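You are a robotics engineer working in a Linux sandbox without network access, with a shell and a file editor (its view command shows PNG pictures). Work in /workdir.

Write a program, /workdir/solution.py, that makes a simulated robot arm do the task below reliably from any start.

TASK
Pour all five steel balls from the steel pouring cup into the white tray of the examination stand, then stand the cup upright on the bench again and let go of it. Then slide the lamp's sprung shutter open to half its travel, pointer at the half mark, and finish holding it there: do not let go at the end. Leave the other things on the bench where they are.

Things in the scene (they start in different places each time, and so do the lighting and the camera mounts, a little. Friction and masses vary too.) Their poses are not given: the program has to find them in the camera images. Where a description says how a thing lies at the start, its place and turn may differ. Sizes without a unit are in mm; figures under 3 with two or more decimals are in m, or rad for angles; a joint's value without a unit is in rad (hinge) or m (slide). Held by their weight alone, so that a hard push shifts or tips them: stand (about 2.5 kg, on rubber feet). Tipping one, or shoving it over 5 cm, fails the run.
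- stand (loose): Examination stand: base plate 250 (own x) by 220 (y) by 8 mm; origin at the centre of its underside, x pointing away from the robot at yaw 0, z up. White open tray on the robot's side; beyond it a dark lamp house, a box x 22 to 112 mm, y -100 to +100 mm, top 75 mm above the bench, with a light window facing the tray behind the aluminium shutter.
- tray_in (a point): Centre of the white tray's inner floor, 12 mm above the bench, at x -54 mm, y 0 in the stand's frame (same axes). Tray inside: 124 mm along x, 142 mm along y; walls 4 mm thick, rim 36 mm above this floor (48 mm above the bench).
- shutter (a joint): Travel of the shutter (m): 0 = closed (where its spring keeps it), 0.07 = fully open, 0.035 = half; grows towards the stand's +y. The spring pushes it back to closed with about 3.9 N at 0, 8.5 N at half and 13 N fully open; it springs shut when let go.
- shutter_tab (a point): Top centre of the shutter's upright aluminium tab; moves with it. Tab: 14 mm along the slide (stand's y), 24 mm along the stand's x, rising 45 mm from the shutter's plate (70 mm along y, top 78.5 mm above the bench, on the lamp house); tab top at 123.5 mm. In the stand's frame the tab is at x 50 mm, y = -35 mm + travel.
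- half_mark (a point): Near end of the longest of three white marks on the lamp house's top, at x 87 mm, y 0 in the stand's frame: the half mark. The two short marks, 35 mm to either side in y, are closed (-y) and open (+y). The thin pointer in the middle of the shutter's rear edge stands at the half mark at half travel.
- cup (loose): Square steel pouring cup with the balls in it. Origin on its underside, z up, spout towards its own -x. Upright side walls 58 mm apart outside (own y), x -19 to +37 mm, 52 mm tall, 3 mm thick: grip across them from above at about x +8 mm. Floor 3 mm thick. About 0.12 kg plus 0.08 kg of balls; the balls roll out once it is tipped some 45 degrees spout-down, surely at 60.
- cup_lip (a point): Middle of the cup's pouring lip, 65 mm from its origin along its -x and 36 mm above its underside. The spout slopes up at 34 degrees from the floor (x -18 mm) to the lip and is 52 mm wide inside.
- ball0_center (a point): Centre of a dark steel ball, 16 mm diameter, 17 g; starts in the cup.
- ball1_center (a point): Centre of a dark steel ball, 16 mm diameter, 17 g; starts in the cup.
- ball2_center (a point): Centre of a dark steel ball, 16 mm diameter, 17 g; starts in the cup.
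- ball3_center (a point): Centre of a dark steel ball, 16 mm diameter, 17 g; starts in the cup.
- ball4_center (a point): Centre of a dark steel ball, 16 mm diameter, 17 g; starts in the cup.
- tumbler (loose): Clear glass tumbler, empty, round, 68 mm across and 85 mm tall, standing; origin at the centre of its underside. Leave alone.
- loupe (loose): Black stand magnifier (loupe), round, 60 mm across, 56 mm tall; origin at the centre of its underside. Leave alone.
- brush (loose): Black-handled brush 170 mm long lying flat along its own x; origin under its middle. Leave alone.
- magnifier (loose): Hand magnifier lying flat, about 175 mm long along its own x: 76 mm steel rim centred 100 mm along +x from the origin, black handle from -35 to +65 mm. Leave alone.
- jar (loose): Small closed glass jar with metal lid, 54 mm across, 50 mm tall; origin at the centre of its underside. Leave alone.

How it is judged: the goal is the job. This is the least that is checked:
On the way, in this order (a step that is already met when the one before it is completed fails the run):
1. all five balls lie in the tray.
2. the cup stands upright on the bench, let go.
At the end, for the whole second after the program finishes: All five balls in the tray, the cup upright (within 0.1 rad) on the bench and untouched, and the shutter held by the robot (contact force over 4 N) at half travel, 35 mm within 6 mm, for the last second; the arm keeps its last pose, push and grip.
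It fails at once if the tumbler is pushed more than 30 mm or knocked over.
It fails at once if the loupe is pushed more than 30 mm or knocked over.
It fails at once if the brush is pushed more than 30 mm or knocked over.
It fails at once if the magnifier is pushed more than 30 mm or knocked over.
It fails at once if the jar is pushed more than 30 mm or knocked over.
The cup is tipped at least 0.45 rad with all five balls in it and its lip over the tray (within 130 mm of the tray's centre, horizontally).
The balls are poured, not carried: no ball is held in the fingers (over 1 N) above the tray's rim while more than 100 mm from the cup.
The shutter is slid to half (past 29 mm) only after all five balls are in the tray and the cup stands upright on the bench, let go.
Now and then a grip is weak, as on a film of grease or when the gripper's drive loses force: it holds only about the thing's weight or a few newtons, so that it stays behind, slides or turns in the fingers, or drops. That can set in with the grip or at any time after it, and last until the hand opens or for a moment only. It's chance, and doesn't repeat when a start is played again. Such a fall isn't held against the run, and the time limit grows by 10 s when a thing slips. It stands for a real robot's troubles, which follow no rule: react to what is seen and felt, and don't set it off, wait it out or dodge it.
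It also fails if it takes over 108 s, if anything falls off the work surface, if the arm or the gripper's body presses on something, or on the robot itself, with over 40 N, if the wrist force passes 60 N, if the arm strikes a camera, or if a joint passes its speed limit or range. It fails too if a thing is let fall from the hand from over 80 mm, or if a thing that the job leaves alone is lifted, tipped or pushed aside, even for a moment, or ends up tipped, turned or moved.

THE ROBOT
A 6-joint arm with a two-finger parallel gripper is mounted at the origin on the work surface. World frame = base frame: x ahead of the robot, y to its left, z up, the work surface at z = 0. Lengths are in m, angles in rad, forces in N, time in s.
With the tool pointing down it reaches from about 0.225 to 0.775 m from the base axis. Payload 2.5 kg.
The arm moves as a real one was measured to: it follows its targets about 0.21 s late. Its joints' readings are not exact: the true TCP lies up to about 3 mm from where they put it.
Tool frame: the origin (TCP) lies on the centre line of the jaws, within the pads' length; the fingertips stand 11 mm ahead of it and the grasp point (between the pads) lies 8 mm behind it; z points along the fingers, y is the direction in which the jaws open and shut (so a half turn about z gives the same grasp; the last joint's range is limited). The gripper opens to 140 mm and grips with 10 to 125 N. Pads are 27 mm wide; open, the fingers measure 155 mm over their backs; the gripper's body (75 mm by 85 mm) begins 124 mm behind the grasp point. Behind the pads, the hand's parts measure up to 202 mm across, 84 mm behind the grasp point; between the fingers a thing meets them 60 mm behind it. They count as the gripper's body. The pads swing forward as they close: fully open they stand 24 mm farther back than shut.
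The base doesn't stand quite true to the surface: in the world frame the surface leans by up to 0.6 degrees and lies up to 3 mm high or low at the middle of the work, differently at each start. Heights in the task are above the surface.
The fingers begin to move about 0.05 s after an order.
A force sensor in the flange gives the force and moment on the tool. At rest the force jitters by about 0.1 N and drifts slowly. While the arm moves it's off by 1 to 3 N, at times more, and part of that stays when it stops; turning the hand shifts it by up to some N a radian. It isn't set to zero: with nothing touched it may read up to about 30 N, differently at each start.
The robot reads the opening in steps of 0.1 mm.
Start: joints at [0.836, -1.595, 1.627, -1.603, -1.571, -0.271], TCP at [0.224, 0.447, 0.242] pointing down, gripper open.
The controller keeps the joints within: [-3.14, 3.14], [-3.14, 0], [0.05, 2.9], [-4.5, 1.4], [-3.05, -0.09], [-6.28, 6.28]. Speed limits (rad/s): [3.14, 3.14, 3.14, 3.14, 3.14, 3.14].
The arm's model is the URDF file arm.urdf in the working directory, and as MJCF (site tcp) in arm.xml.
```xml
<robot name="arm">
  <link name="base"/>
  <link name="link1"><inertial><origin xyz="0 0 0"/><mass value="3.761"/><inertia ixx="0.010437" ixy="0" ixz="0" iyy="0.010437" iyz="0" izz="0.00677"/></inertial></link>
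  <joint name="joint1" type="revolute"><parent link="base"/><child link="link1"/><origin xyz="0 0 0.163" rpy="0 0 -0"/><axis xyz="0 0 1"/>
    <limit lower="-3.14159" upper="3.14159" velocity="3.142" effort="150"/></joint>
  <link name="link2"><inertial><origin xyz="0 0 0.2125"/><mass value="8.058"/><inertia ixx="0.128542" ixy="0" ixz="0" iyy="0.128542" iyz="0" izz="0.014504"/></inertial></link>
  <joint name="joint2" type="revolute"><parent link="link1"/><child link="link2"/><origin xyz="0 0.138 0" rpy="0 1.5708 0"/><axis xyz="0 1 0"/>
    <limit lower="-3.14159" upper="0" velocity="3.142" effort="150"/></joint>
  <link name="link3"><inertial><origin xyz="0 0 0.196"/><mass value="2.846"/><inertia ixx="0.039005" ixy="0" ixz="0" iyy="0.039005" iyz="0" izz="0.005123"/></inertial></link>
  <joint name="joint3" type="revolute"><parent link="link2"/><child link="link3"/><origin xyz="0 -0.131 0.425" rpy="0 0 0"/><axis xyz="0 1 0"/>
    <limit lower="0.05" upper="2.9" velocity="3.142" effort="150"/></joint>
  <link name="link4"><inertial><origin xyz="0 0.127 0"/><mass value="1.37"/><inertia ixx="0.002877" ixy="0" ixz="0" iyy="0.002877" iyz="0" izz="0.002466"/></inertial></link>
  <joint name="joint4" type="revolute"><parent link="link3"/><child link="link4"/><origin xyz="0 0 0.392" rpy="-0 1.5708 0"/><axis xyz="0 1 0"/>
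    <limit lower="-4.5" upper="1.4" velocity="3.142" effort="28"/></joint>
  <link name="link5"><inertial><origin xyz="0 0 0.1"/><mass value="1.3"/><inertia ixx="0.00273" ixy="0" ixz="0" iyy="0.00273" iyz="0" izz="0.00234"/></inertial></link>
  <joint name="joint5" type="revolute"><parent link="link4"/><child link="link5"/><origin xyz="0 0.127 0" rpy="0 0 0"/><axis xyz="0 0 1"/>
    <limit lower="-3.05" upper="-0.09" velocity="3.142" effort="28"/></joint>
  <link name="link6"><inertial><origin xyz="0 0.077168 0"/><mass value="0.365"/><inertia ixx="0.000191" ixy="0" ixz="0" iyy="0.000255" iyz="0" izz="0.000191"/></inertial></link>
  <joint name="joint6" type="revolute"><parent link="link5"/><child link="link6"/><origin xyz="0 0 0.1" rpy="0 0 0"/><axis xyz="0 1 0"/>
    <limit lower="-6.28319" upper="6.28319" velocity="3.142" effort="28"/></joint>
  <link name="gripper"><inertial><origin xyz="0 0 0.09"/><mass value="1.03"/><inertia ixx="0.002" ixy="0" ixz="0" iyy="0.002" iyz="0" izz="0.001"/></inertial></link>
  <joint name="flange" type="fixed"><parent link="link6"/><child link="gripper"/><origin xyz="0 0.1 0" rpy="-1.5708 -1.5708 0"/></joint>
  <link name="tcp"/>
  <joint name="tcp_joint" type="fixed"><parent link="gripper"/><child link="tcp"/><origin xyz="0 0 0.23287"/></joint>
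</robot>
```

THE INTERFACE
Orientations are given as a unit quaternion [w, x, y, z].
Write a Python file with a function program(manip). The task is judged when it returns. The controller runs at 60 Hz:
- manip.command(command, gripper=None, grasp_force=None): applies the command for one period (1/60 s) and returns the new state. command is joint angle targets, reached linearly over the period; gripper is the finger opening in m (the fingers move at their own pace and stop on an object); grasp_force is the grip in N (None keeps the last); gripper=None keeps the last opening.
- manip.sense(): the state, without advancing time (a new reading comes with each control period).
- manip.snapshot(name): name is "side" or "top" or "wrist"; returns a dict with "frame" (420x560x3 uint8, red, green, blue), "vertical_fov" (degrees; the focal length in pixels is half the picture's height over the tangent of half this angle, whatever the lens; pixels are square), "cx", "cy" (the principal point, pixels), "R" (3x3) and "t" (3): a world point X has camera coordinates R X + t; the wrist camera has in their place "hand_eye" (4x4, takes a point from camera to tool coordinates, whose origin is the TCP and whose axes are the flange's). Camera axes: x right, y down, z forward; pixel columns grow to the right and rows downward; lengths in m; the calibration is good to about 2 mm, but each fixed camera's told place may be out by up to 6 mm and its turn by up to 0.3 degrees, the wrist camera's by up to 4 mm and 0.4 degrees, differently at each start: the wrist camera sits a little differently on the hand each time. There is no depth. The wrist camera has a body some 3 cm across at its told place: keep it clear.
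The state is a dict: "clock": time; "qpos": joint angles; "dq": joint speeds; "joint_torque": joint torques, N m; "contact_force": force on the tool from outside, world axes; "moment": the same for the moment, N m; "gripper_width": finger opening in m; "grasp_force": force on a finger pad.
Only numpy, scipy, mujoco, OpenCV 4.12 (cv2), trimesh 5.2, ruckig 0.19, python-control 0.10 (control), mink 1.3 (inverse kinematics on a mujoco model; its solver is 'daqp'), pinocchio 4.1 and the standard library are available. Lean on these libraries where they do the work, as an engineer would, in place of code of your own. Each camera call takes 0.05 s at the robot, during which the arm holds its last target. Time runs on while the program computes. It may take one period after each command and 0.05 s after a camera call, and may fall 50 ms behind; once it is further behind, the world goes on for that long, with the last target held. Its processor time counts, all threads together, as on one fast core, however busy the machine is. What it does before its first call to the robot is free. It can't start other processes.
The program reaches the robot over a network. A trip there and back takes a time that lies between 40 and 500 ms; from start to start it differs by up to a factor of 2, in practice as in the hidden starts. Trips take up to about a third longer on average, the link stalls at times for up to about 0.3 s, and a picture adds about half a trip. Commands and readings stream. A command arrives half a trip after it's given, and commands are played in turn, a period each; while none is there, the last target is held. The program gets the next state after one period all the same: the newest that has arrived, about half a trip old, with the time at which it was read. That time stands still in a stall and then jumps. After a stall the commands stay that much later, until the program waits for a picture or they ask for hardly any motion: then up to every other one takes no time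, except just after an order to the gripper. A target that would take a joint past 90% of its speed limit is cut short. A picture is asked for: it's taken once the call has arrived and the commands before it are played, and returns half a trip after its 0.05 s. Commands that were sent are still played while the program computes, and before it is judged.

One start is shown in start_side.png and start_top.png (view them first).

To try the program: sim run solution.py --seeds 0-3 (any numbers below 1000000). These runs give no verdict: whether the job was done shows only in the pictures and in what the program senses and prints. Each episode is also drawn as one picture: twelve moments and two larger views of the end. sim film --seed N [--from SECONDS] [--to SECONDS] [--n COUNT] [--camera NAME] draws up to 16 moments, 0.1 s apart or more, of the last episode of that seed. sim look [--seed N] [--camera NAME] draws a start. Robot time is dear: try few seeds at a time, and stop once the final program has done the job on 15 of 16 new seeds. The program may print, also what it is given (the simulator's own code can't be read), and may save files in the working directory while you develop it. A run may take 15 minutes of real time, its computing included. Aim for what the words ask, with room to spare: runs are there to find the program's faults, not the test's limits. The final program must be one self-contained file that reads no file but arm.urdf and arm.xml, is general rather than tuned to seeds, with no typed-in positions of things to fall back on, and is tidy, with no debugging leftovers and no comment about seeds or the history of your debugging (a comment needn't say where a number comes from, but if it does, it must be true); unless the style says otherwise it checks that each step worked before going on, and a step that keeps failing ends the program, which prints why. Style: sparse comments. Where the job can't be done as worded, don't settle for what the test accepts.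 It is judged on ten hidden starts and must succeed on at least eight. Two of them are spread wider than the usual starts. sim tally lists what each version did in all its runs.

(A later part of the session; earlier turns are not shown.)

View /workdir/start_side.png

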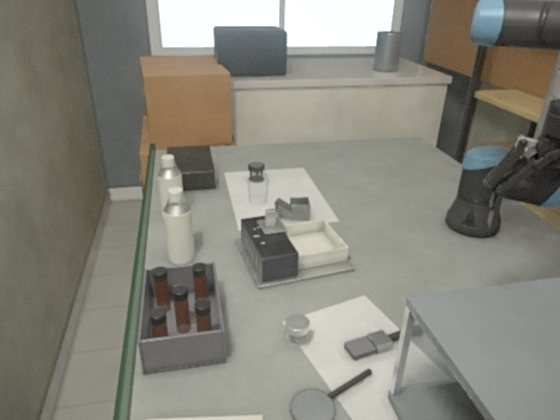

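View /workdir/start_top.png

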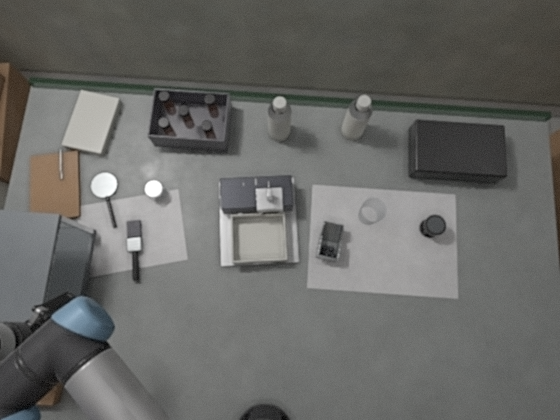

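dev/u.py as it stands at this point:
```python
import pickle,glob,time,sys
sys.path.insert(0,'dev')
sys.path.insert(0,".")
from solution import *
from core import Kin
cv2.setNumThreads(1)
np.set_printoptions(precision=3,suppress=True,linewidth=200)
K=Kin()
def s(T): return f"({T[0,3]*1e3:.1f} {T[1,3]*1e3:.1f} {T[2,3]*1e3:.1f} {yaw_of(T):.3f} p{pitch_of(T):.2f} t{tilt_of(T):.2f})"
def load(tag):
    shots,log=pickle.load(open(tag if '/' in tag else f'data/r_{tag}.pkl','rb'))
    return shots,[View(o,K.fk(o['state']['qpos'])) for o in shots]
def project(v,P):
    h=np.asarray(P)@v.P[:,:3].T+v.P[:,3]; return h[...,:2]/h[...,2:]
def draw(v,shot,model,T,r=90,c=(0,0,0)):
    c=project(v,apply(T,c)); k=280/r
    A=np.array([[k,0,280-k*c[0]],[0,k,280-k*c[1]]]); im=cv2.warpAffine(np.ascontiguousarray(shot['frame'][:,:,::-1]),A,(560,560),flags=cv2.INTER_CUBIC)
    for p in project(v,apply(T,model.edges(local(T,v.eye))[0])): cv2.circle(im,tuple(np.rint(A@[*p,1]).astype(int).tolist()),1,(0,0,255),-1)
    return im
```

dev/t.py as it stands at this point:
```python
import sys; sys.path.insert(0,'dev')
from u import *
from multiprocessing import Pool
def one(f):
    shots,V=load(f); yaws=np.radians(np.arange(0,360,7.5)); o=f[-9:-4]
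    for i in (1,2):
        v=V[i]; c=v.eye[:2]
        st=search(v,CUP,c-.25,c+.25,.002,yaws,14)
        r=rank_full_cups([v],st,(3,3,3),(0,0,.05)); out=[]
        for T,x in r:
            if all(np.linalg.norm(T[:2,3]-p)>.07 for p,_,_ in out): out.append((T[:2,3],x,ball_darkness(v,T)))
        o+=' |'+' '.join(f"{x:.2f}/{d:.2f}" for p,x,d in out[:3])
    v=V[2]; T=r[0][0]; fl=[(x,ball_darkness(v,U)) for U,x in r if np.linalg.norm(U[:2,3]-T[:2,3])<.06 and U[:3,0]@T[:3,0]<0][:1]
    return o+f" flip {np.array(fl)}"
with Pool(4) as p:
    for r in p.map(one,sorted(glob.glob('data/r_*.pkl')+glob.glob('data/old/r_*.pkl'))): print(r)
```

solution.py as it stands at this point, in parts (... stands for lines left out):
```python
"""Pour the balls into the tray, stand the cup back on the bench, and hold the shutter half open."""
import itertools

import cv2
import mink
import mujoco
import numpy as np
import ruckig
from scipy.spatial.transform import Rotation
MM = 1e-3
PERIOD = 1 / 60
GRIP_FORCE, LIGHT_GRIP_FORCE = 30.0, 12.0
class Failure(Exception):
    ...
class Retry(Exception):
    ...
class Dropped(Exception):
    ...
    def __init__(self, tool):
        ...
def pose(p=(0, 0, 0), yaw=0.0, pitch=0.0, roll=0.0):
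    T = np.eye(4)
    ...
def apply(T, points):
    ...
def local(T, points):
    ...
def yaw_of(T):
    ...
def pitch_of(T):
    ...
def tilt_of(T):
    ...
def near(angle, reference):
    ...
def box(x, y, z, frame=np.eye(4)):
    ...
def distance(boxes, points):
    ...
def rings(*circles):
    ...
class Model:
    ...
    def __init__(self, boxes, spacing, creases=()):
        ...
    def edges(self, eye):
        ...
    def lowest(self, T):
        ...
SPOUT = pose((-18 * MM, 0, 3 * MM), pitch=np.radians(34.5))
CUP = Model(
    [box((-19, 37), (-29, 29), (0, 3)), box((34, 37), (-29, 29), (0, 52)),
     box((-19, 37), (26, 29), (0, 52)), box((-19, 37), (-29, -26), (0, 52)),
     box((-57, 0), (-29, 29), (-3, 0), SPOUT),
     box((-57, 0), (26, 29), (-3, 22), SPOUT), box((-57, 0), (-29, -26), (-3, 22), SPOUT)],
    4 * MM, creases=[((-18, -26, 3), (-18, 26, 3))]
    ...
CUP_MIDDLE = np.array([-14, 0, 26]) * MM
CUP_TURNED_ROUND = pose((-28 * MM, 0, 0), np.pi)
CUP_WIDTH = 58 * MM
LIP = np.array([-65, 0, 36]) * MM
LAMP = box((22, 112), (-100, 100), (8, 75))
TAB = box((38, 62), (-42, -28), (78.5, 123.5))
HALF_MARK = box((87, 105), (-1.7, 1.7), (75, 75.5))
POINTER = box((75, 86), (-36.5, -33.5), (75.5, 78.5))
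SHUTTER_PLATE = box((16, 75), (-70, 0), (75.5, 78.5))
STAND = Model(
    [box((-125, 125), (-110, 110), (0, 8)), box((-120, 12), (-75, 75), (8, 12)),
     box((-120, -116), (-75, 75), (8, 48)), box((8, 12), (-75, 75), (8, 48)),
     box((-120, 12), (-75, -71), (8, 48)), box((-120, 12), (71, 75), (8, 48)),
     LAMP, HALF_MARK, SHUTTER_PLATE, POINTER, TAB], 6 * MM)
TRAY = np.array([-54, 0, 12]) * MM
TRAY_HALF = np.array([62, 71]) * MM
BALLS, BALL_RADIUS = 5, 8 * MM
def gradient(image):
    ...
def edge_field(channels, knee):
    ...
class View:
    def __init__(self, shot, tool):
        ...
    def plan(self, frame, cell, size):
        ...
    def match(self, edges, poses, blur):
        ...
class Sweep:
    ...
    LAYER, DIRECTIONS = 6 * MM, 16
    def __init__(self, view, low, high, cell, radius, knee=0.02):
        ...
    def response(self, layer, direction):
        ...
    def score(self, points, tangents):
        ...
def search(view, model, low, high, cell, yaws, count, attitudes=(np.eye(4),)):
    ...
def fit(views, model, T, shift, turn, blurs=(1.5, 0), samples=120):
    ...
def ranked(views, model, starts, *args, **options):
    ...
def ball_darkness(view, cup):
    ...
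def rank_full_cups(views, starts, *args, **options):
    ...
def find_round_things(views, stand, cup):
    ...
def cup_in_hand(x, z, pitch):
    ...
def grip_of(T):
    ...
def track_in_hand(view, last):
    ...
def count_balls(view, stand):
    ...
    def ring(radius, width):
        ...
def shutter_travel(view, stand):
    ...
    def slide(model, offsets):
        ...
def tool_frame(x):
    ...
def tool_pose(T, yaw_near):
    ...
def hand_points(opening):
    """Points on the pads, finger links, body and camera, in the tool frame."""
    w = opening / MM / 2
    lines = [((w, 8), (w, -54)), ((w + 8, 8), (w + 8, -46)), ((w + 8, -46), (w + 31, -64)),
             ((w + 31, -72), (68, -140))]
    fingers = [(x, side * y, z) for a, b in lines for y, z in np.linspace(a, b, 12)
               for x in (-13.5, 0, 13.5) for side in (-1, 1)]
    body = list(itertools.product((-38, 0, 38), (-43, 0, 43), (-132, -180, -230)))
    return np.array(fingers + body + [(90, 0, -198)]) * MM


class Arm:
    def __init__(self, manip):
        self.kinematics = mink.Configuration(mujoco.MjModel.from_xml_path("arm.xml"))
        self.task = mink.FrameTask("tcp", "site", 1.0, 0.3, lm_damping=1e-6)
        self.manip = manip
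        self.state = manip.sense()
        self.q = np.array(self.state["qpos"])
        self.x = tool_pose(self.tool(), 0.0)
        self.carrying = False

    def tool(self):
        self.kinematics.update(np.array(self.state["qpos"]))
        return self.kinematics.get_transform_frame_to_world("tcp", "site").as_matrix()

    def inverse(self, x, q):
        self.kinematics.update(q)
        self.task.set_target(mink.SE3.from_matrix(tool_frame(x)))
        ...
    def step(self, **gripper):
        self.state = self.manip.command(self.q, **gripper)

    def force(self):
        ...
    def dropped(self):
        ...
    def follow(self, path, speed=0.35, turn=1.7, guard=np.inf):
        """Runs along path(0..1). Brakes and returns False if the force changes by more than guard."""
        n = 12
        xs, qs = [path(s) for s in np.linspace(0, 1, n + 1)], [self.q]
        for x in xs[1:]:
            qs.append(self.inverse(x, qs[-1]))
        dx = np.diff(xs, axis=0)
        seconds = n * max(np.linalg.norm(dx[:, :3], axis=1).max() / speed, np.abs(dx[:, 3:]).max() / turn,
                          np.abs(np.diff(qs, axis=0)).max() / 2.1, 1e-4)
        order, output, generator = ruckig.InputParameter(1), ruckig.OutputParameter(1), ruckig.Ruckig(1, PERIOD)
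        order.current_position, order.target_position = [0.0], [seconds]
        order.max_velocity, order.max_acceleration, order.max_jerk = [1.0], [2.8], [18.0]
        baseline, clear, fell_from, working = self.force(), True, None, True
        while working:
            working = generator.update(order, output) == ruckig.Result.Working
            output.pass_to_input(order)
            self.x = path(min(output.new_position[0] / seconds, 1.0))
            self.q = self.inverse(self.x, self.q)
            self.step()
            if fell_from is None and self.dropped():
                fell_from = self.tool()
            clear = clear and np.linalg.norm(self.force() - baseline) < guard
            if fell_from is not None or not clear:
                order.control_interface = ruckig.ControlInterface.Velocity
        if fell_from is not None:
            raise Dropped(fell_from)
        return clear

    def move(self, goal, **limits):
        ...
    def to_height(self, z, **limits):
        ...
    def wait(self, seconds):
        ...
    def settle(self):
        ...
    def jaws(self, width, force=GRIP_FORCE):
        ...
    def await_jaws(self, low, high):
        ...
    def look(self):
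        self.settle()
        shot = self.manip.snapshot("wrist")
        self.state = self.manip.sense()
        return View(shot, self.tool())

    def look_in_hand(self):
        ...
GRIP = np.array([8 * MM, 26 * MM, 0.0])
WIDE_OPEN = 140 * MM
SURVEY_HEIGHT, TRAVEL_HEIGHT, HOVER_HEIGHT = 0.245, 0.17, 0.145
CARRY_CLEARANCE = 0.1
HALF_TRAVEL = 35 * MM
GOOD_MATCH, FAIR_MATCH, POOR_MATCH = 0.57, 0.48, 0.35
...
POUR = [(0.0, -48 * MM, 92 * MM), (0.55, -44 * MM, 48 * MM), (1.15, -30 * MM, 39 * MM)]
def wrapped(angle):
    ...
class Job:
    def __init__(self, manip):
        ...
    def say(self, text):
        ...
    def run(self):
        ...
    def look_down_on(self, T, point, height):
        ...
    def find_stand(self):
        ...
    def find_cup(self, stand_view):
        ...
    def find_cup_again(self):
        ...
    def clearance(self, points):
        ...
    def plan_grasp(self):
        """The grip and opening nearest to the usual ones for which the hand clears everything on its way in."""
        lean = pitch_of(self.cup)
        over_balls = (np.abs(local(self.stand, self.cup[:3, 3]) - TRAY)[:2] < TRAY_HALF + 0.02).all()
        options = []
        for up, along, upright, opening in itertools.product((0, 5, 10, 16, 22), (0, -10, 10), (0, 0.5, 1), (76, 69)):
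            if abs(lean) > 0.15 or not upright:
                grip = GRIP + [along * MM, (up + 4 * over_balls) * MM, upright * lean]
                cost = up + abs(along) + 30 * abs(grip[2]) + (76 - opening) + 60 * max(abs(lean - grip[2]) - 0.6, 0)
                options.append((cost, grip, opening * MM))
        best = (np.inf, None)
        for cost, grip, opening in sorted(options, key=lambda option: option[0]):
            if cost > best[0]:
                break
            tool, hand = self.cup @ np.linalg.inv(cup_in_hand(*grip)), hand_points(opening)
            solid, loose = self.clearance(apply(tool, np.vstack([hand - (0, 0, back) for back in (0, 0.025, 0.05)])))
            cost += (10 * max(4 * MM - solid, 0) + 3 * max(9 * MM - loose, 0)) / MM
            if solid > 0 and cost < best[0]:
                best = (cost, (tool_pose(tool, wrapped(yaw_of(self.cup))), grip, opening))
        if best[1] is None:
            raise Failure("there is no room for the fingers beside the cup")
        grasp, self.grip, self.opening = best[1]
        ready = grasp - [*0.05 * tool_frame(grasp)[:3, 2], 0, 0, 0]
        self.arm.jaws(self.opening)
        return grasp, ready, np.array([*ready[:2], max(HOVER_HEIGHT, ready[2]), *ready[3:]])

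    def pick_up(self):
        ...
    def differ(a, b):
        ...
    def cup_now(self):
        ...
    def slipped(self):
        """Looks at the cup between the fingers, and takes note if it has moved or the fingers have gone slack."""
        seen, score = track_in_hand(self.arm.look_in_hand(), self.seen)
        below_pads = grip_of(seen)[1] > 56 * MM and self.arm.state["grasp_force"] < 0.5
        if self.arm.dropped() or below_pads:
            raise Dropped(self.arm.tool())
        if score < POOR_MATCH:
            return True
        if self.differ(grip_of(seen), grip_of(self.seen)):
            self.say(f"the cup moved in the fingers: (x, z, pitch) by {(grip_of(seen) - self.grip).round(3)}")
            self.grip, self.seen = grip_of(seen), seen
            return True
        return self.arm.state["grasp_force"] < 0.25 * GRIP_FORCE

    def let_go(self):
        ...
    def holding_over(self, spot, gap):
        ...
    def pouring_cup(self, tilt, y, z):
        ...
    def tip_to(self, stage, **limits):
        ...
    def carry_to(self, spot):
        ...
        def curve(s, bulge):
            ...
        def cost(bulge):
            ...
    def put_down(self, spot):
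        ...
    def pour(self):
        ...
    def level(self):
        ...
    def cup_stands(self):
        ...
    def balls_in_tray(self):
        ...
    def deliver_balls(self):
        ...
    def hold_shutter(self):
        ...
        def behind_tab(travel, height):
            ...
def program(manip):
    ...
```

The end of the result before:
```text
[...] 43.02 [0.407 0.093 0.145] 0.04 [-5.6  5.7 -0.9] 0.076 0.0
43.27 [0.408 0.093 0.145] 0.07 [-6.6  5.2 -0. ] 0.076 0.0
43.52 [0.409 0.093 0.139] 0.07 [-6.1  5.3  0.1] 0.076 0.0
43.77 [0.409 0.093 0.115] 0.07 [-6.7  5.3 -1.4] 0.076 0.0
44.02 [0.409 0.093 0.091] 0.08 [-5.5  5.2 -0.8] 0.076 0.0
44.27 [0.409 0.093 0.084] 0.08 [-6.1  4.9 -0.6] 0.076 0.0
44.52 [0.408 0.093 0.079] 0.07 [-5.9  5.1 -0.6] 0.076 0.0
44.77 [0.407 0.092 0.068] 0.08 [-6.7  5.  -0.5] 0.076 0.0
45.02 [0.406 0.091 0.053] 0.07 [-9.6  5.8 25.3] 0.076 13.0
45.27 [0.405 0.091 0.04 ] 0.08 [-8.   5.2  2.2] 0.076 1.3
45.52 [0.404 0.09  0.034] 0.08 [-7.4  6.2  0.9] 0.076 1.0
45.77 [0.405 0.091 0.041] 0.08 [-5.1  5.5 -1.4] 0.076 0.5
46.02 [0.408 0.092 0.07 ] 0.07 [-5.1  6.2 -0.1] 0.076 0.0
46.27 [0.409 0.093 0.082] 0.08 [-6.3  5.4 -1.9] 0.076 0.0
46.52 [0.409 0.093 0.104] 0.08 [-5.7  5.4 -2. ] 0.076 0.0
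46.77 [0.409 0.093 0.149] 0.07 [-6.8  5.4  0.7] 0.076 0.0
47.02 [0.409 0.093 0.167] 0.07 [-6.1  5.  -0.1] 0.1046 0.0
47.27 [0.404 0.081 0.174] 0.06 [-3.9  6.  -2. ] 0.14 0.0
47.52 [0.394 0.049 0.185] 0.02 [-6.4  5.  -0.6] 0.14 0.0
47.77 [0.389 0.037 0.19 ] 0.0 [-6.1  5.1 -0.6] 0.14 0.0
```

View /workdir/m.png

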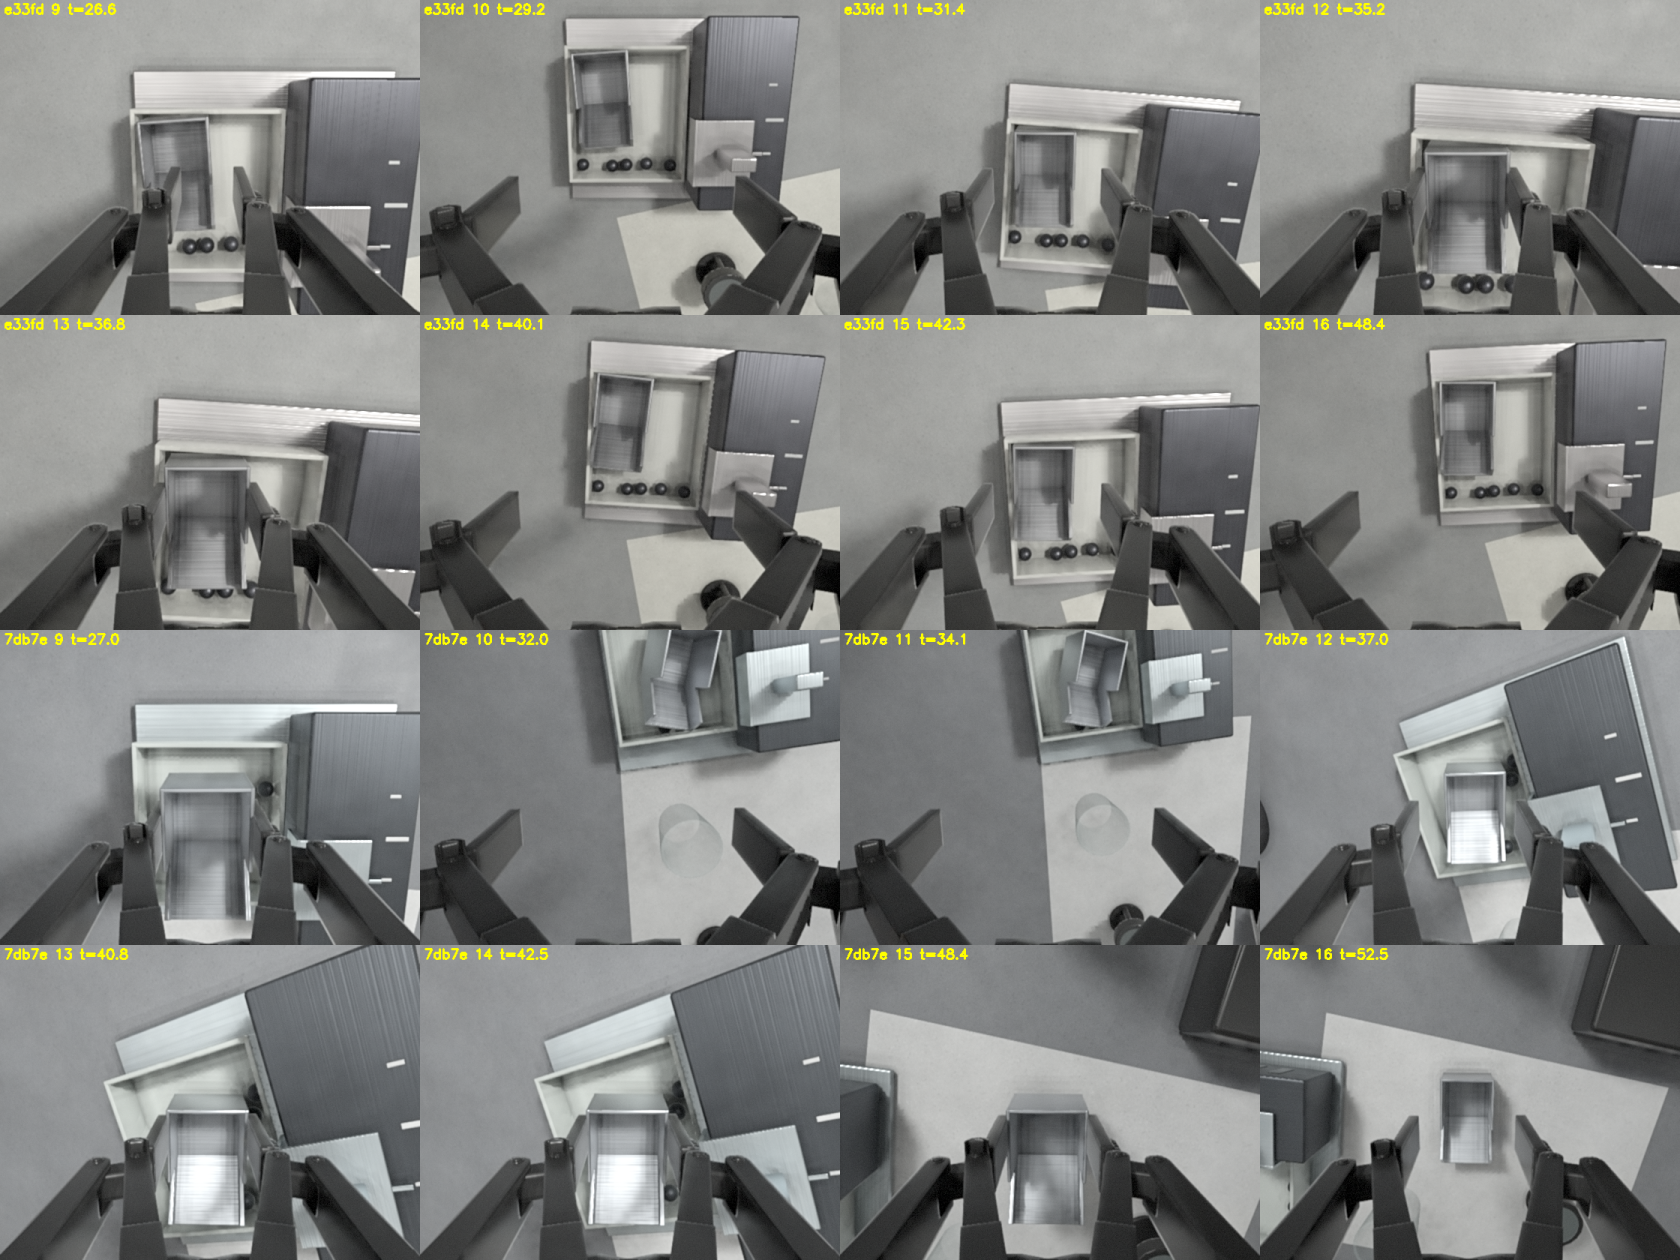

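```bash
cd /workdir; python - <<'E'
s=open('solution.py').read()
def rep(a,b):
    global s
    assert s.count(a)==1,(s.count(a),a); s=s.replace(a,b)
rep('''    lines = [((w, 8), (w, -54)), ((w + 8, 8), (w + 8, -46)), ((w + 8, -46), (w + 31, -64)),
             ((w + 31, -72), (68, -140))]''','''    lines = [((y, 8), (y, -50)) for y in (w, w + 4, w + 8)]
    lines += [((w + 8, -46), (w + 31, -64)), ((w + 31, -72), (68, -140))]''')
rep("for x in (-13.5, 0, 13.5) for side","for x in np.linspace(-13.5, 13.5, 5) for side")
rep("if solid > 0 and cost","if solid > 1 * MM and cost")
rep("(0, 5, 10, 16, 22), (0, -10, 10)","(0, 5, 10, 15, 19), (0, -10, 10)")
rep("import itertools\n","import collections\nimport itertools\n")
rep('''        self.x = tool_pose(self.tool(), 0.0)
''','''        self.x = tool_pose(self.tool(self.q), 0.0)
        self.recent = collections.deque([self.q], maxlen=12)
''')
rep('''    def tool(self):
        self.kinematics.update(np.array(self.state["qpos"]))''','''    def tool(self, q):
        self.kinematics.update(np.array(q))''')
rep('''        self.state = self.manip.command(self.q, **gripper)
''','''        self.state = self.manip.command(self.q, **gripper)
        self.recent.append(np.array(self.state["qpos"]))
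''')
rep("fell_from = self.tool()","fell_from = self.tool(self.recent[0])")
rep("View(shot, self.tool())",'View(shot, self.tool(self.state["qpos"]))')
rep("Dropped(self.arm.tool())","Dropped(self.arm.tool(self.arm.recent[0]))")
open('solution.py','w').write(s)
E
cat > dev/t.py <<'E'
import sys; sys.path.insert(0,'dev')
from u import *
import solution as S
ims=[]
for f in sorted(glob.glob('data/r_*.pkl')):
    shots,V=load(f); idx=[i for i,(sh,v) in enumerate(zip(shots,V)) if i>10 and sh['state']['gripper_width']>.13 and abs(v.eye[2]-.368)<.005]
    if not idx: continue
    r=ranked(V[:1],STAND,search(V[0],STAND,(.25,-.5),(.85,.5),.004,np.arange(-.9,.91,.05),3),(4,4,0),(0,0,.03),(1,0),64)
    stand,sc=fit([V[1]],STAND,r[0][0],(6,6,4),(0,0,.02),(3,1.5,0))
    for i in idx:
        v=V[i]; st,_=fit([v],STAND,stand,(2,2,2),(0,0,.01)); L=[]; mm=cv2.minMaxLoc
        p=v.plan(st@pose(TRAY+[*-TRAY_HALF-.006,BALL_RADIUS]),MM,(136,154)); p=cv2.resize(p/p.max()*255,None,fx=2,fy=2).astype(np.uint8)
        def spy(a):
            r=mm(a); L.append(round(r[1],2))
            if r[1]>.35: cv2.circle(p,(2*r[3][0]+22,2*r[3][1]+22),17,255,1)
            return r
        S.cv2.minMaxLoc=spy; count_balls(v,st); S.cv2.minMaxLoc=mm; print(f,L); ims.append(p)
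cv2.imwrite('m.png',np.hstack(ims))
E
OMP_NUM_THREADS=1 python dev/t.py
```

View /workdir/m.png

```text
data/r_03c40.pkl [0.94, 0.91, 0.9, 0.9, 0.76, 0.15]
data/r_06bd2.pkl [0.81, 0.78, 0.77, 0.76, 0.68, 0.36]
data/r_7db7e.pkl [1.0, 0.94, 0.89, 0.88, 0.87, 0.44, 0.29]
data/r_92bef.pkl [1.01, 0.99, 0.96, 0.96, 0.86, 0.35]
data/r_98055.pkl [0.77, 0.75, 0.74, 0.74, 0.65, 0.4]
data/r_e33fd.pkl [1.07, 1.03, 1.02, 1.0, 0.89, 0.24]
```

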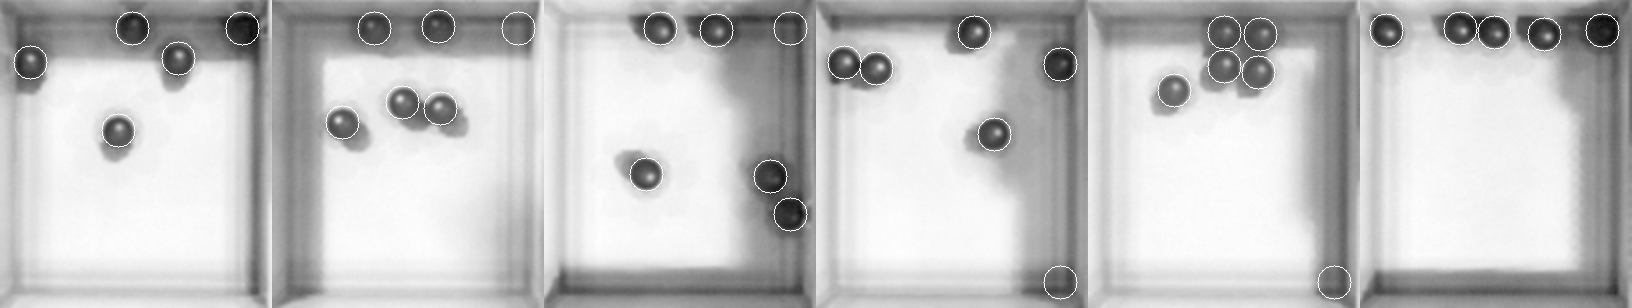

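```bash
cd /workdir; sed -i 's/best < 0.43/best < 0.46/' solution.py; python -m pyflakes solution.py 2>/dev/null; awk 'length>120' solution.py; wc -l solution.py; sed -n '/^# Motion/,$p' solution.py
```

```text
876 solution.py
# Motion. A tool pose is (x, y, z, yaw, pitch, roll); with pitch and roll at 0 the fingers point down.

def tool_frame(x):
    return pose(x[:3], x[3], x[4], x[5] + np.pi)


def tool_pose(T, yaw_near):
    yaw, pitch, roll = Rotation.from_matrix((T @ pose(roll=np.pi))[:3, :3]).as_euler("ZYX")
    return np.array([*T[:3, 3], near(yaw, yaw_near), pitch, roll])


def hand_points(opening):
    """Points on the pads, finger links, body and camera, in the tool frame."""
    w = opening / MM / 2
    lines = [((y, 8), (y, -50)) for y in (w, w + 4, w + 8)]
    lines += [((w + 8, -46), (w + 31, -64)), ((w + 31, -72), (68, -140))]
    fingers = [(x, side * y, z) for a, b in lines for y, z in np.linspace(a, b, 12)
               for x in np.linspace(-13.5, 13.5, 5) for side in (-1, 1)]
    body = list(itertools.product((-38, 0, 38), (-43, 0, 43), (-132, -180, -230)))
    return np.array(fingers + body + [(90, 0, -198)]) * MM


class Arm:
    def __init__(self, manip):
        self.kinematics = mink.Configuration(mujoco.MjModel.from_xml_path("arm.xml"))
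        self.task = mink.FrameTask("tcp", "site", 1.0, 0.3, lm_damping=1e-6)
        self.manip = manip
        self.state = manip.sense()
        self.q = np.array(self.state["qpos"])
        self.x = tool_pose(self.tool(self.q), 0.0)
        self.recent = collections.deque([self.q], maxlen=12)
        self.carrying = False

    def tool(self, q):
        self.kinematics.update(np.array(q))
        return self.kinematics.get_transform_frame_to_world("tcp", "site").as_matrix()

    def inverse(self, x, q):
        self.kinematics.update(q)
        self.task.set_target(mink.SE3.from_matrix(tool_frame(x)))
        for _ in range(40):
            if np.abs(self.task.compute_error(self.kinematics)).max() < 1e-5:
                return self.kinematics.q.copy()
            v = mink.solve_ik(self.kinematics, [self.task], 1.0, "daqp", damping=1e-6)
            self.kinematics.integrate_inplace(v, 0.5 / max(np.abs(v).max(), 0.5))
        raise Failure(f"the arm cannot reach {np.round(x, 3)}")

    def step(self, **gripper):
        self.state = self.manip.command(self.q, **gripper)
        self.recent.append(np.array(self.state["qpos"]))

    def force(self):
        return np.array(self.state["contact_force"])

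    def dropped(self):
        return self.carrying and self.state["gripper_width"] < CUP_WIDTH - 6 * MM

    def follow(self, path, speed=0.35, turn=1.7, guard=np.inf):
        """Runs along path(0..1). Brakes and returns False if the force changes by more than guard."""
        n = 12
        xs, qs = [path(s) for s in np.linspace(0, 1, n + 1)], [self.q]
        for x in xs[1:]:
            qs.append(self.inverse(x, qs[-1]))
        dx = np.diff(xs, axis=0)
        seconds = n * max(np.linalg.norm(dx[:, :3], axis=1).max() / speed, np.abs(dx[:, 3:]).max() / turn,
                          np.abs(np.diff(qs, axis=0)).max() / 2.1, 1e-4)
        order, output, generator = ruckig.InputParameter(1), ruckig.OutputParameter(1), ruckig.Ruckig(1, PERIOD)
        order.current_position, order.target_position = [0.0], [seconds]
        order.max_velocity, order.max_acceleration, order.max_jerk = [1.0], [2.8], [18.0]
        baseline, clear, fell_from, working = self.force(), True, None, True
        while working:
            working = generator.update(order, output) == ruckig.Result.Working
            output.pass_to_input(order)
            self.x = path(min(output.new_position[0] / seconds, 1.0))
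            self.q = self.inverse(self.x, self.q)
            self.step()
            if fell_from is None and self.dropped():
                fell_from = self.tool(self.recent[0])
            clear = clear and np.linalg.norm(self.force() - baseline) < guard
            if fell_from is not None or not clear:
                order.control_interface = ruckig.ControlInterface.Velocity
        if fell_from is not None:
            raise Dropped(fell_from)
        return clear

    def move(self, goal, **limits):
        start = self.x.copy()
        return self.follow(lambda s: start + s * (goal - start), **limits)

    def to_height(self, z, **limits):
        return self.move(np.array([*self.x[:2], z, *self.x[3:]]), **limits)

    def wait(self, seconds):
        for _ in range(int(seconds / PERIOD)):
            self.step()

    def settle(self):
        """Waits until the joints have arrived, or have come to rest against a load."""
        start = self.state["clock"]
        for _ in range(150):
            self.step()
            if np.abs(self.state["qpos"] - self.q).max() < 6e-4:
                return
            if self.state["clock"] - start > 1.2 and np.abs(self.state["dq"]).max() < 0.01:
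                return

    def jaws(self, width, force=GRIP_FORCE):
        self.step(gripper=width, grasp_force=force)

    def await_jaws(self, low, high):
        for _ in range(150):
            self.step()
            if low < self.state["gripper_width"] < high:
                return True
        return False

    def look(self):
        self.settle()
        shot = self.manip.snapshot("wrist")
        self.state = self.manip.sense()
        return View(shot, self.tool(self.state["qpos"]))

    def look_in_hand(self):
        shot = self.manip.snapshot("wrist")
        self.state = self.manip.sense()
        return View(shot, np.eye(4))


# The job

GRIP = np.array([8 * MM, 26 * MM, 0.0])
WIDE_OPEN = 140 * MM
SURVEY_HEIGHT, TRAVEL_HEIGHT, HOVER_HEIGHT = 0.245, 0.17, 0.145
CARRY_CLEARANCE = 0.1
HALF_TRAVEL = 35 * MM
GOOD_MATCH, FAIR_MATCH, POOR_MATCH = 0.57, 0.48, 0.35
# (tilt, lip's y and z in the stand's frame): the whole cup stays inside the tray's outline.
POUR = [(0.0, -48 * MM, 92 * MM), (0.55, -44 * MM, 48 * MM), (1.15, -30 * MM, 39 * MM)]


def wrapped(angle):
    """The yaw among angle's whole turns that leaves the last joint room for the whole job."""
    return near(angle, 1.4)


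class Job:
    def __init__(self, manip):
        self.arm = Arm(manip)
        self.top = View(manip.snapshot("top"), None)
        self.stand = self.cup = self.home = self.grip = self.seen = self.opening = None
        self.overview, self.things, self.poured = None, [], False

    def say(self, text):
        print(f"{self.arm.state['clock']:5.1f} s  {text}")

    def run(self):
        self.find_cup(self.find_stand())
        self.deliver_balls()
        self.hold_shutter()

    def look_down_on(self, T, point, height):
        """Looks with the point, given in the frame T, in the clear part of the picture ahead of the fingers."""
        yaw = wrapped(yaw_of(T))
        xy = apply(T, point)[:2] - 0.035 * np.array([np.cos(yaw), np.sin(yaw)])
        self.arm.jaws(WIDE_OPEN)
        self.arm.move(np.array([*xy * min(1, 0.73 / np.linalg.norm(xy)), height, yaw, 0, 0]))
        return self.arm.look()

    def find_stand(self):
        self.arm.to_height(self.arm.x[2] + 0.04)
        starts = search(self.top, STAND, (0.25, -0.5), (0.85, 0.5), 4 * MM, np.arange(-1.0, 1.01, 0.05), 3)
        for guess, _ in ranked([self.top], STAND, starts, (4, 4, 0), (0, 0, 0.03), (1, 0), 64):
            view = self.look_down_on(guess, (0, 0, 0), SURVEY_HEIGHT)
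            self.stand, score = fit([view], STAND, guess, (6, 6, 4), (0, 0, 0.02), (3, 1.5, 0), 160)
            if score > GOOD_MATCH:
                self.say(f"stand at {self.stand[:3, 3].round(3)}, yaw {yaw_of(self.stand):.2f}, match {score:.2f}")
                return view
        raise Failure("the stand was not found")

    def find_cup(self, stand_view):
        yaws = np.radians(np.arange(0, 360, 7.5))
        starts = [T for T in search(self.top, CUP, (0.15, -0.72), (0.78, 0.72), 3 * MM, yaws, 40)
                  if distance(STAND.boxes[:1], local(self.stand, T[:3, 3])) > 15 * MM]
        guesses = [T for T, _ in rank_full_cups([self.top], starts, (3, 3, 0), (0, 0, 0.07), (0,), 48)]
        for _ in range(6):
            view = self.look_down_on(guesses[0], CUP_MIDDLE, SURVEY_HEIGHT)
            xy = guesses[0][:2, 3]
            starts = search(view, CUP, xy - 0.08, xy + 0.08, 2 * MM, yaws, 3)
            cup, score = rank_full_cups([view], starts, (3, 3, 3), (0, 0, 0.05))[0]
            if score > GOOD_MATCH:
                self.say(f"cup at {cup[:3, 3].round(3)}, yaw {yaw_of(cup):.2f}, match {score:.2f}")
                self.cup, self.overview = cup, view
                self.things = find_round_things([self.top, stand_view, view], self.stand, cup)
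                return
            guesses = [T for T in guesses if np.linalg.norm(T[:2, 3] - xy) > 0.06] or guesses
        raise Failure("the cup was not found")

    def find_cup_again(self):
        """Searches about self.cup for a cup that may have fallen and may be leaning on something."""
        attitudes = [pose(pitch=p, roll=r) for p in (0, -0.3, -0.6, -0.9, 0.3, 0.6) for r in (0, -0.35, 0.35)]
        attitudes = [pose((0, 0, 8 * MM - CUP.lowest(T))) @ T for T in attitudes]
        for guess, height, reach, turn in ((self.cup, 0.19, 0.11, 0.9), (self.cup, SURVEY_HEIGHT, 0.17, np.pi),
                                           (self.pouring_cup(*POUR[0]), SURVEY_HEIGHT, 0.17, np.pi)):
            view = self.look_down_on(guess, CUP_MIDDLE, height)
            xy, yaws = guess[:2, 3], yaw_of(guess) + np.arange(-turn, turn, 0.13)
            starts = search(view, CUP, xy - reach, xy + reach, 3 * MM, yaws, 2, attitudes)
            found = ranked([view], CUP, starts, (3, 3, 8), (0.12, 0.12, 0.05), (2, 1), 64)
            cup, score = ranked([view], CUP, [T for T, _ in found[:6]], (2, 2, 5), (0.06, 0.06, 0.03), samples=200)[0]
            if score > GOOD_MATCH:
                self.say(f"cup now at {cup[:3, 3].round(3)}, tilt {tilt_of(cup):.2f}, match {score:.2f}")
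                self.cup, self.overview = cup, view
                return
        raise Failure("the cup was not found again, or lies on its side")

    def clearance(self, points):
        """Least distance of the points from the bench and stand, and from the round things."""
        in_stand = local(self.stand, points)
        solid = min(distance(STAND.boxes, in_stand).min(), in_stand[:, 2].min())
        loose = [np.maximum(np.linalg.norm(points[:, :2] - centre, axis=1) - radius, points[:, 2] - height).min()
                 for centre, radius, height in self.things]
        return solid, min(loose, default=1.0)

    def plan_grasp(self):
        """The grip and opening nearest to the usual ones for which the hand clears everything on its way in."""
        lean = pitch_of(self.cup)
        over_balls = (np.abs(local(self.stand, self.cup[:3, 3]) - TRAY)[:2] < TRAY_HALF + 0.02).all()
        options = []
        for up, along, upright, opening in itertools.product((0, 5, 10, 15, 19), (0, -10, 10), (0, 0.5, 1), (76, 69)):
            if abs(lean) > 0.15 or not upright:
                grip = GRIP + [along * MM, (up + 4 * over_balls) * MM, upright * lean]
                cost = up + abs(along) + 30 * abs(grip[2]) + (76 - opening) + 60 * max(abs(lean - grip[2]) - 0.6, 0)
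                options.append((cost, grip, opening * MM))
        best = (np.inf, None)
        for cost, grip, opening in sorted(options, key=lambda option: option[0]):
            if cost > best[0]:
                break
            tool, hand = self.cup @ np.linalg.inv(cup_in_hand(*grip)), hand_points(opening)
            solid, loose = self.clearance(apply(tool, np.vstack([hand - (0, 0, back) for back in (0, 0.025, 0.05)])))
            cost += (10 * max(4 * MM - solid, 0) + 3 * max(9 * MM - loose, 0)) / MM
            if solid > 1 * MM and cost < best[0]:
                best = (cost, (tool_pose(tool, wrapped(yaw_of(self.cup))), grip, opening))
        if best[1] is None:
            raise Failure("there is no room for the fingers beside the cup")
        grasp, self.grip, self.opening = best[1]
        ready = grasp - [*0.05 * tool_frame(grasp)[:3, 2], 0, 0, 0]
        self.arm.jaws(self.opening)
        return grasp, ready, np.array([*ready[:2], max(HOVER_HEIGHT, ready[2]), *ready[3:]])

    def pick_up(self):
        arm = self.arm
        arm.move(self.plan_grasp()[2])
        views = [self.overview, arm.look()]
        if self.home is None:
            self.cup, score = rank_full_cups(views, [self.cup], (3, 3, 3), (0, 0, 0.02))[0]
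        else:
            self.cup, score = fit(views, CUP, self.cup, (3, 3, 7), (0.05, 0.05, 0.02), (2.5, 1.5, 0), 200)
        if tilt_of(self.cup) < 0.12:
            upright = pose(self.cup[:3, 3], yaw_of(self.cup))
            self.cup, score = fit(views, CUP, upright, (2, 2, 3), (0, 0, 0.02), (1.5, 0, 0), 160)
        if score < FAIR_MATCH:
            raise Retry(f"the cup is not where it seemed (match {score:.2f})")
        if self.home is None:
            self.home = self.cup
        grasp, ready, hover = self.plan_grasp()
        arm.move(hover)
        if not arm.await_jaws(self.opening - 2 * MM, self.opening + 2 * MM):
            raise Retry("the fingers did not open")
        if not (arm.move(ready, speed=0.15, guard=12) and arm.move(grasp, speed=0.06, guard=12)):
            arm.move(ready)
            raise Retry("the hand met something on its way down")
        arm.settle()
        arm.jaws(0.0)
        gripped = arm.await_jaws(0, CUP_WIDTH + 2 * MM)
        arm.wait(0.25)
        view = arm.look_in_hand()
        starts = [cup_in_hand(*self.grip + (0, dz * MM, 0)) for dz in (-4, 0, 4)]
        seen, _ = ranked([view], CUP, starts, (2, 3, 2), (0.01, 0.03, 0.01), (2, 1.5, 0, 0))[0]
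        self.seen, score = track_in_hand(view, seen)
        if not gripped or abs(arm.state["gripper_width"] - CUP_WIDTH) > 3 * MM or score < POOR_MATCH:
            self.let_go()
            raise Retry("the fingers did not close on the cup's sides")
        if self.differ(grip_of(self.seen), self.grip):
            self.grip = grip_of(self.seen)
        arm.carrying = True
        arm.to_height(grasp[2] + 15 * MM, speed=0.1)
        arm.settle()
        if self.slipped():
            slid = np.clip(self.cup_now()[2, 3] - self.cup[2, 3], 0, 15 * MM)
            arm.to_height(arm.x[2] - max(slid - 3 * MM, 0), speed=0.05)
            self.let_go()
            raise Retry("the grip did not hold the cup")

    @staticmethod
    def differ(a, b):
        return np.linalg.norm((a - b)[:2]) > 6 * MM or abs(a[2] - b[2]) > 0.12

    def cup_now(self):
        return tool_frame(self.arm.x) @ cup_in_hand(*self.grip)

    def slipped(self):
        """Looks at the cup between the fingers, and takes note if it has moved or the fingers have gone slack."""
        seen, score = track_in_hand(self.arm.look_in_hand(), self.seen)
        below_pads = grip_of(seen)[1] > 56 * MM and self.arm.state["grasp_force"] < 0.5
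        if self.arm.dropped() or below_pads:
            raise Dropped(self.arm.tool(self.arm.recent[0]))
        if score < POOR_MATCH:
            return True
        if self.differ(grip_of(seen), grip_of(self.seen)):
            self.say(f"the cup moved in the fingers: (x, z, pitch) by {(grip_of(seen) - self.grip).round(3)}")
            self.grip, self.seen = grip_of(seen), seen
            return True
        return self.arm.state["grasp_force"] < 0.25 * GRIP_FORCE

    def let_go(self):
        arm = self.arm
        arm.settle()
        self.cup, arm.carrying = self.cup_now(), False
        arm.jaws(self.opening)
        if not arm.await_jaws(self.opening - 3 * MM, np.inf):
            raise Failure("the fingers do not open")
        arm.wait(0.2)
        if abs(arm.x[4]) + abs(arm.x[5]) > 0.1:
            arm.move(arm.x - [*0.05 * tool_frame(arm.x)[:3, 2], 0, 0, 0], speed=0.15)
        arm.to_height(max(arm.x[2], TRAVEL_HEIGHT))

    def holding_over(self, spot, gap):
        """Tool pose for the cup over a spot, as upright as a modest lean of the hand makes it, gap above it."""
        base = np.array([9 * MM, 0, 0])
        cup = pose(yaw=yaw_of(spot), pitch=self.grip[2] - np.clip(self.grip[2], -0.4, 0.4))
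        cup[:3, 3] = [*(apply(spot, base) - apply(cup, base))[:2], spot[2, 3] + gap - CUP.lowest(cup)]
        return tool_pose(cup @ np.linalg.inv(cup_in_hand(*self.grip)), wrapped(yaw_of(spot)))

    def pouring_cup(self, tilt, y, z):
        return self.stand @ pose((TRAY[0], y, z), np.pi / 2, -tilt) @ pose(-LIP)

    def tip_to(self, stage, **limits):
        self.arm.move(tool_pose(self.pouring_cup(*stage) @ np.linalg.inv(cup_in_hand(*self.grip)), self.arm.x[3]),
                      **limits)

    def carry_to(self, spot):
        """Lifts the cup clear and takes it over the spot on a curve that passes round the lamp and other things."""
        arm = self.arm
        goal = self.holding_over(spot, self.stand[2, 3] + CARRY_CLEARANCE - spot[2, 3])
        arm.to_height(max(goal[2], arm.x[2]), speed=0.25)
        start = arm.x.copy()

        def curve(s, bulge):
            return start + s * (goal - start) + 4 * s * (1 - s) * np.pad(bulge, (0, 4))

        outline = np.array([(x, y) for x in (-74, -40, 0, 30) for y in (-37, 0, 37)]) * MM
        s = np.linspace(0, 1, 25)[:, None]

        def cost(bulge):
            xs = curve(s, bulge)
            turned = np.exp(1j * xs[:, 3:4]) * (outline @ (1, 1j))
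            xy = xs[:, None, :2] + np.dstack([turned.real, turned.imag])
            in_stand = local(self.stand, np.pad(xy.reshape(-1, 2), ((0, 0), (0, 1))))[:, :2]
            gaps = [np.linalg.norm(xy - centre, axis=2).min(1) - radius for centre, radius, _ in self.things]
            lamp, tab = (np.linalg.norm(np.maximum(np.abs(in_stand - T[:2, 3]) - half[:2], 0), axis=1)
                         .reshape(len(s), -1).min(1) for T, half in (LAMP, TAB))
            reach = np.linalg.norm(xs[1:-1, :2], axis=1)
            return (np.linalg.norm(np.diff(xs[:, :2], axis=0), axis=1).sum()
                    + 2 * np.maximum(0.025 - np.array(gaps + [lamp]), 0).sum()
                    + 200 * np.maximum(0.035 - tab, 0).sum()
                    + 200 * np.maximum(np.abs(reach - 0.52) - 0.24, 0).sum())

        bulge = min(itertools.product(np.arange(-0.21, 0.22, 0.03), repeat=2), key=cost)
        arm.follow(lambda s: curve(s, bulge), speed=0.3)

    def put_down(self, spot):
        arm = self.arm
        for _ in range(3):
            arm.move(self.holding_over(spot, 0.035), speed=0.2, turn=0.8, guard=15)
            if not self.slipped():
                break
        # With a light grip, a cup that touches down early slides in the pads instead of being pressed.
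        arm.jaws(0.0, LIGHT_GRIP_FORCE)
        arm.move(self.holding_over(spot, 2.5 * MM), speed=0.05, guard=8)
        self.let_go()

    def pour(self):
        arm = self.arm
        over_tray = self.pouring_cup(*POUR[0])
        tray_floor = over_tray @ pose((0, 0, TRAY[2] + LIP[2] - POUR[0][2] + 2 * MM))
        offset = np.linalg.inv(over_tray) @ self.cup_now()
        if np.linalg.norm(offset[:2, 3]) > 0.04 or abs(yaw_of(offset)) > 0.5:
            self.carry_to(over_tray)
        else:
            arm.to_height(arm.x[2] + max(self.stand[2, 3] + 0.056 - CUP.lowest(self.cup_now()), 0), speed=0.2)
        for stage in POUR[:2]:
            self.tip_to(stage, speed=0.2, turn=0.9)
            if self.slipped():
                self.put_down(tray_floor)
                raise Retry("the cup slipped before the pour")
        self.tip_to(POUR[2], turn=0.5)
        arm.settle()
        arm.wait(0.5)
        if self.slipped():
            self.poured = pitch_of(self.cup_now()) < -1.0
            arm.to_height(arm.x[2] + 0.04, speed=0.15)
        else:
            self.poured = True
        self.level()

    def level(self):
        """Turns the cup upright well above the tray, following it if it moves in the fingers meanwhile."""
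        over_tray = self.pouring_cup(*POUR[0])
        for _ in range(3):
            self.arm.move(self.holding_over(over_tray, 0.025), speed=0.2, turn=1.1)
            if not self.slipped():
                return

    def cup_stands(self):
        view = self.arm.look()
        cup, score = fit([view], CUP, self.home, (4, 4, 3), (0.03, 0.03, 0.04), (3, 1.5, 0))
        return score > FAIR_MATCH and tilt_of(cup) < 0.2 and abs(cup[2, 3] - self.home[2, 3]) < 0.012

    def balls_in_tray(self):
        count = 0
        for turn in (0, 0.8, 1.6):
            view = self.look_down_on(self.stand @ pose(TRAY, turn), (-0.016, 0, 0), HOVER_HEIGHT + 0.01)
            stand, _ = fit([view], STAND, self.stand, (2, 2, 2), (0, 0, 0.01))
            count = max(count, count_balls(view, stand))
            if count >= BALLS:
                break
        return count

    def deliver_balls(self):
        arm, empty_pours = self.arm, 0
        for _ in range(6):
            try:
                self.pick_up()
                if not self.poured:
                    self.pour()
                self.carry_to(self.home)
                self.put_down(self.home)
                if not self.poured:
                    raise Retry("the cup turned in the fingers instead of pouring")
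                if not self.cup_stands():
                    raise Retry("the cup does not seem to stand where it was put")
                count = self.balls_in_tray()
                self.say(f"cup back on the bench, {count} balls in the tray")
                if count >= BALLS:
                    return
                empty_pours, self.poured = empty_pours + 1, False
                if empty_pours == 2:
                    raise Failure(f"only {count} balls are in the tray after pouring twice")
            except Dropped as drop:
                self.say("the cup fell from the fingers")
                self.cup, arm.carrying = drop.tool @ cup_in_hand(*self.grip), False
                arm.settle()
                if arm.state["gripper_width"] > 2 * MM:
                    arm.jaws(self.opening)
                    arm.await_jaws(self.opening - 3 * MM, np.inf)
            except Retry as reason:
                self.say(reason)
            arm.to_height(max(arm.x[2], TRAVEL_HEIGHT))
            self.find_cup_again()
        raise Failure("the cup could not be poured and put back in six tries")

    def hold_shutter(self):
        arm = self.arm

        def behind_tab(travel, height):
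            """The back of a closed finger, 7.5 mm from the TCP, lies against the tab at this travel."""
            centre, half = TAB[0][:3, 3], TAB[1]
            point = (centre[0], centre[1] - half[1] - 7.5 * MM + travel, height)
            return np.array([*apply(self.stand, point), wrapped(yaw_of(self.stand)), 0, 0])

        gap, push_height = -12 * MM, 0.106
        arm.jaws(0.0)
        for _ in range(3):
            arm.move(behind_tab(gap, 0.155))
            arm.await_jaws(-np.inf, 2 * MM)
            self.stand, _ = fit([arm.look()], STAND, self.stand, (3, 3, 2), (0, 0, 0.01), (2, 1, 0))
            if arm.move(behind_tab(gap, push_height), speed=0.06, guard=12):
                arm.settle()
                unloaded, push = arm.force(), HALF_TRAVEL
                for _ in range(5):
                    arm.move(behind_tab(push, push_height), speed=0.03, guard=25)
                    travel = shutter_travel(arm.look(), self.stand)
                    if travel is None:
                        continue
                    load = (unloaded - arm.force()) @ self.stand[:3, 1]
                    self.say(f"shutter at {travel / MM:.1f} mm, pushed with {load:.1f} N")
                    if abs(travel - HALF_TRAVEL) < 1 * MM and load > 4:
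                        return
                    if abs(travel - HALF_TRAVEL) > 12 * MM:
                        break
                    push += HALF_TRAVEL - travel
                else:
                    raise Failure("the pointer could not be confirmed at the half mark")
                arm.move(behind_tab(gap, push_height), speed=0.04)
        raise Failure("the shutter does not follow the finger")


def program(manip):
    cv2.setNumThreads(1)
    try:
        Job(manip).run()
        print("done: balls in the tray, cup on the bench, shutter held at half")
    except Failure as reason:
        print(f"stopped: {reason}")
```

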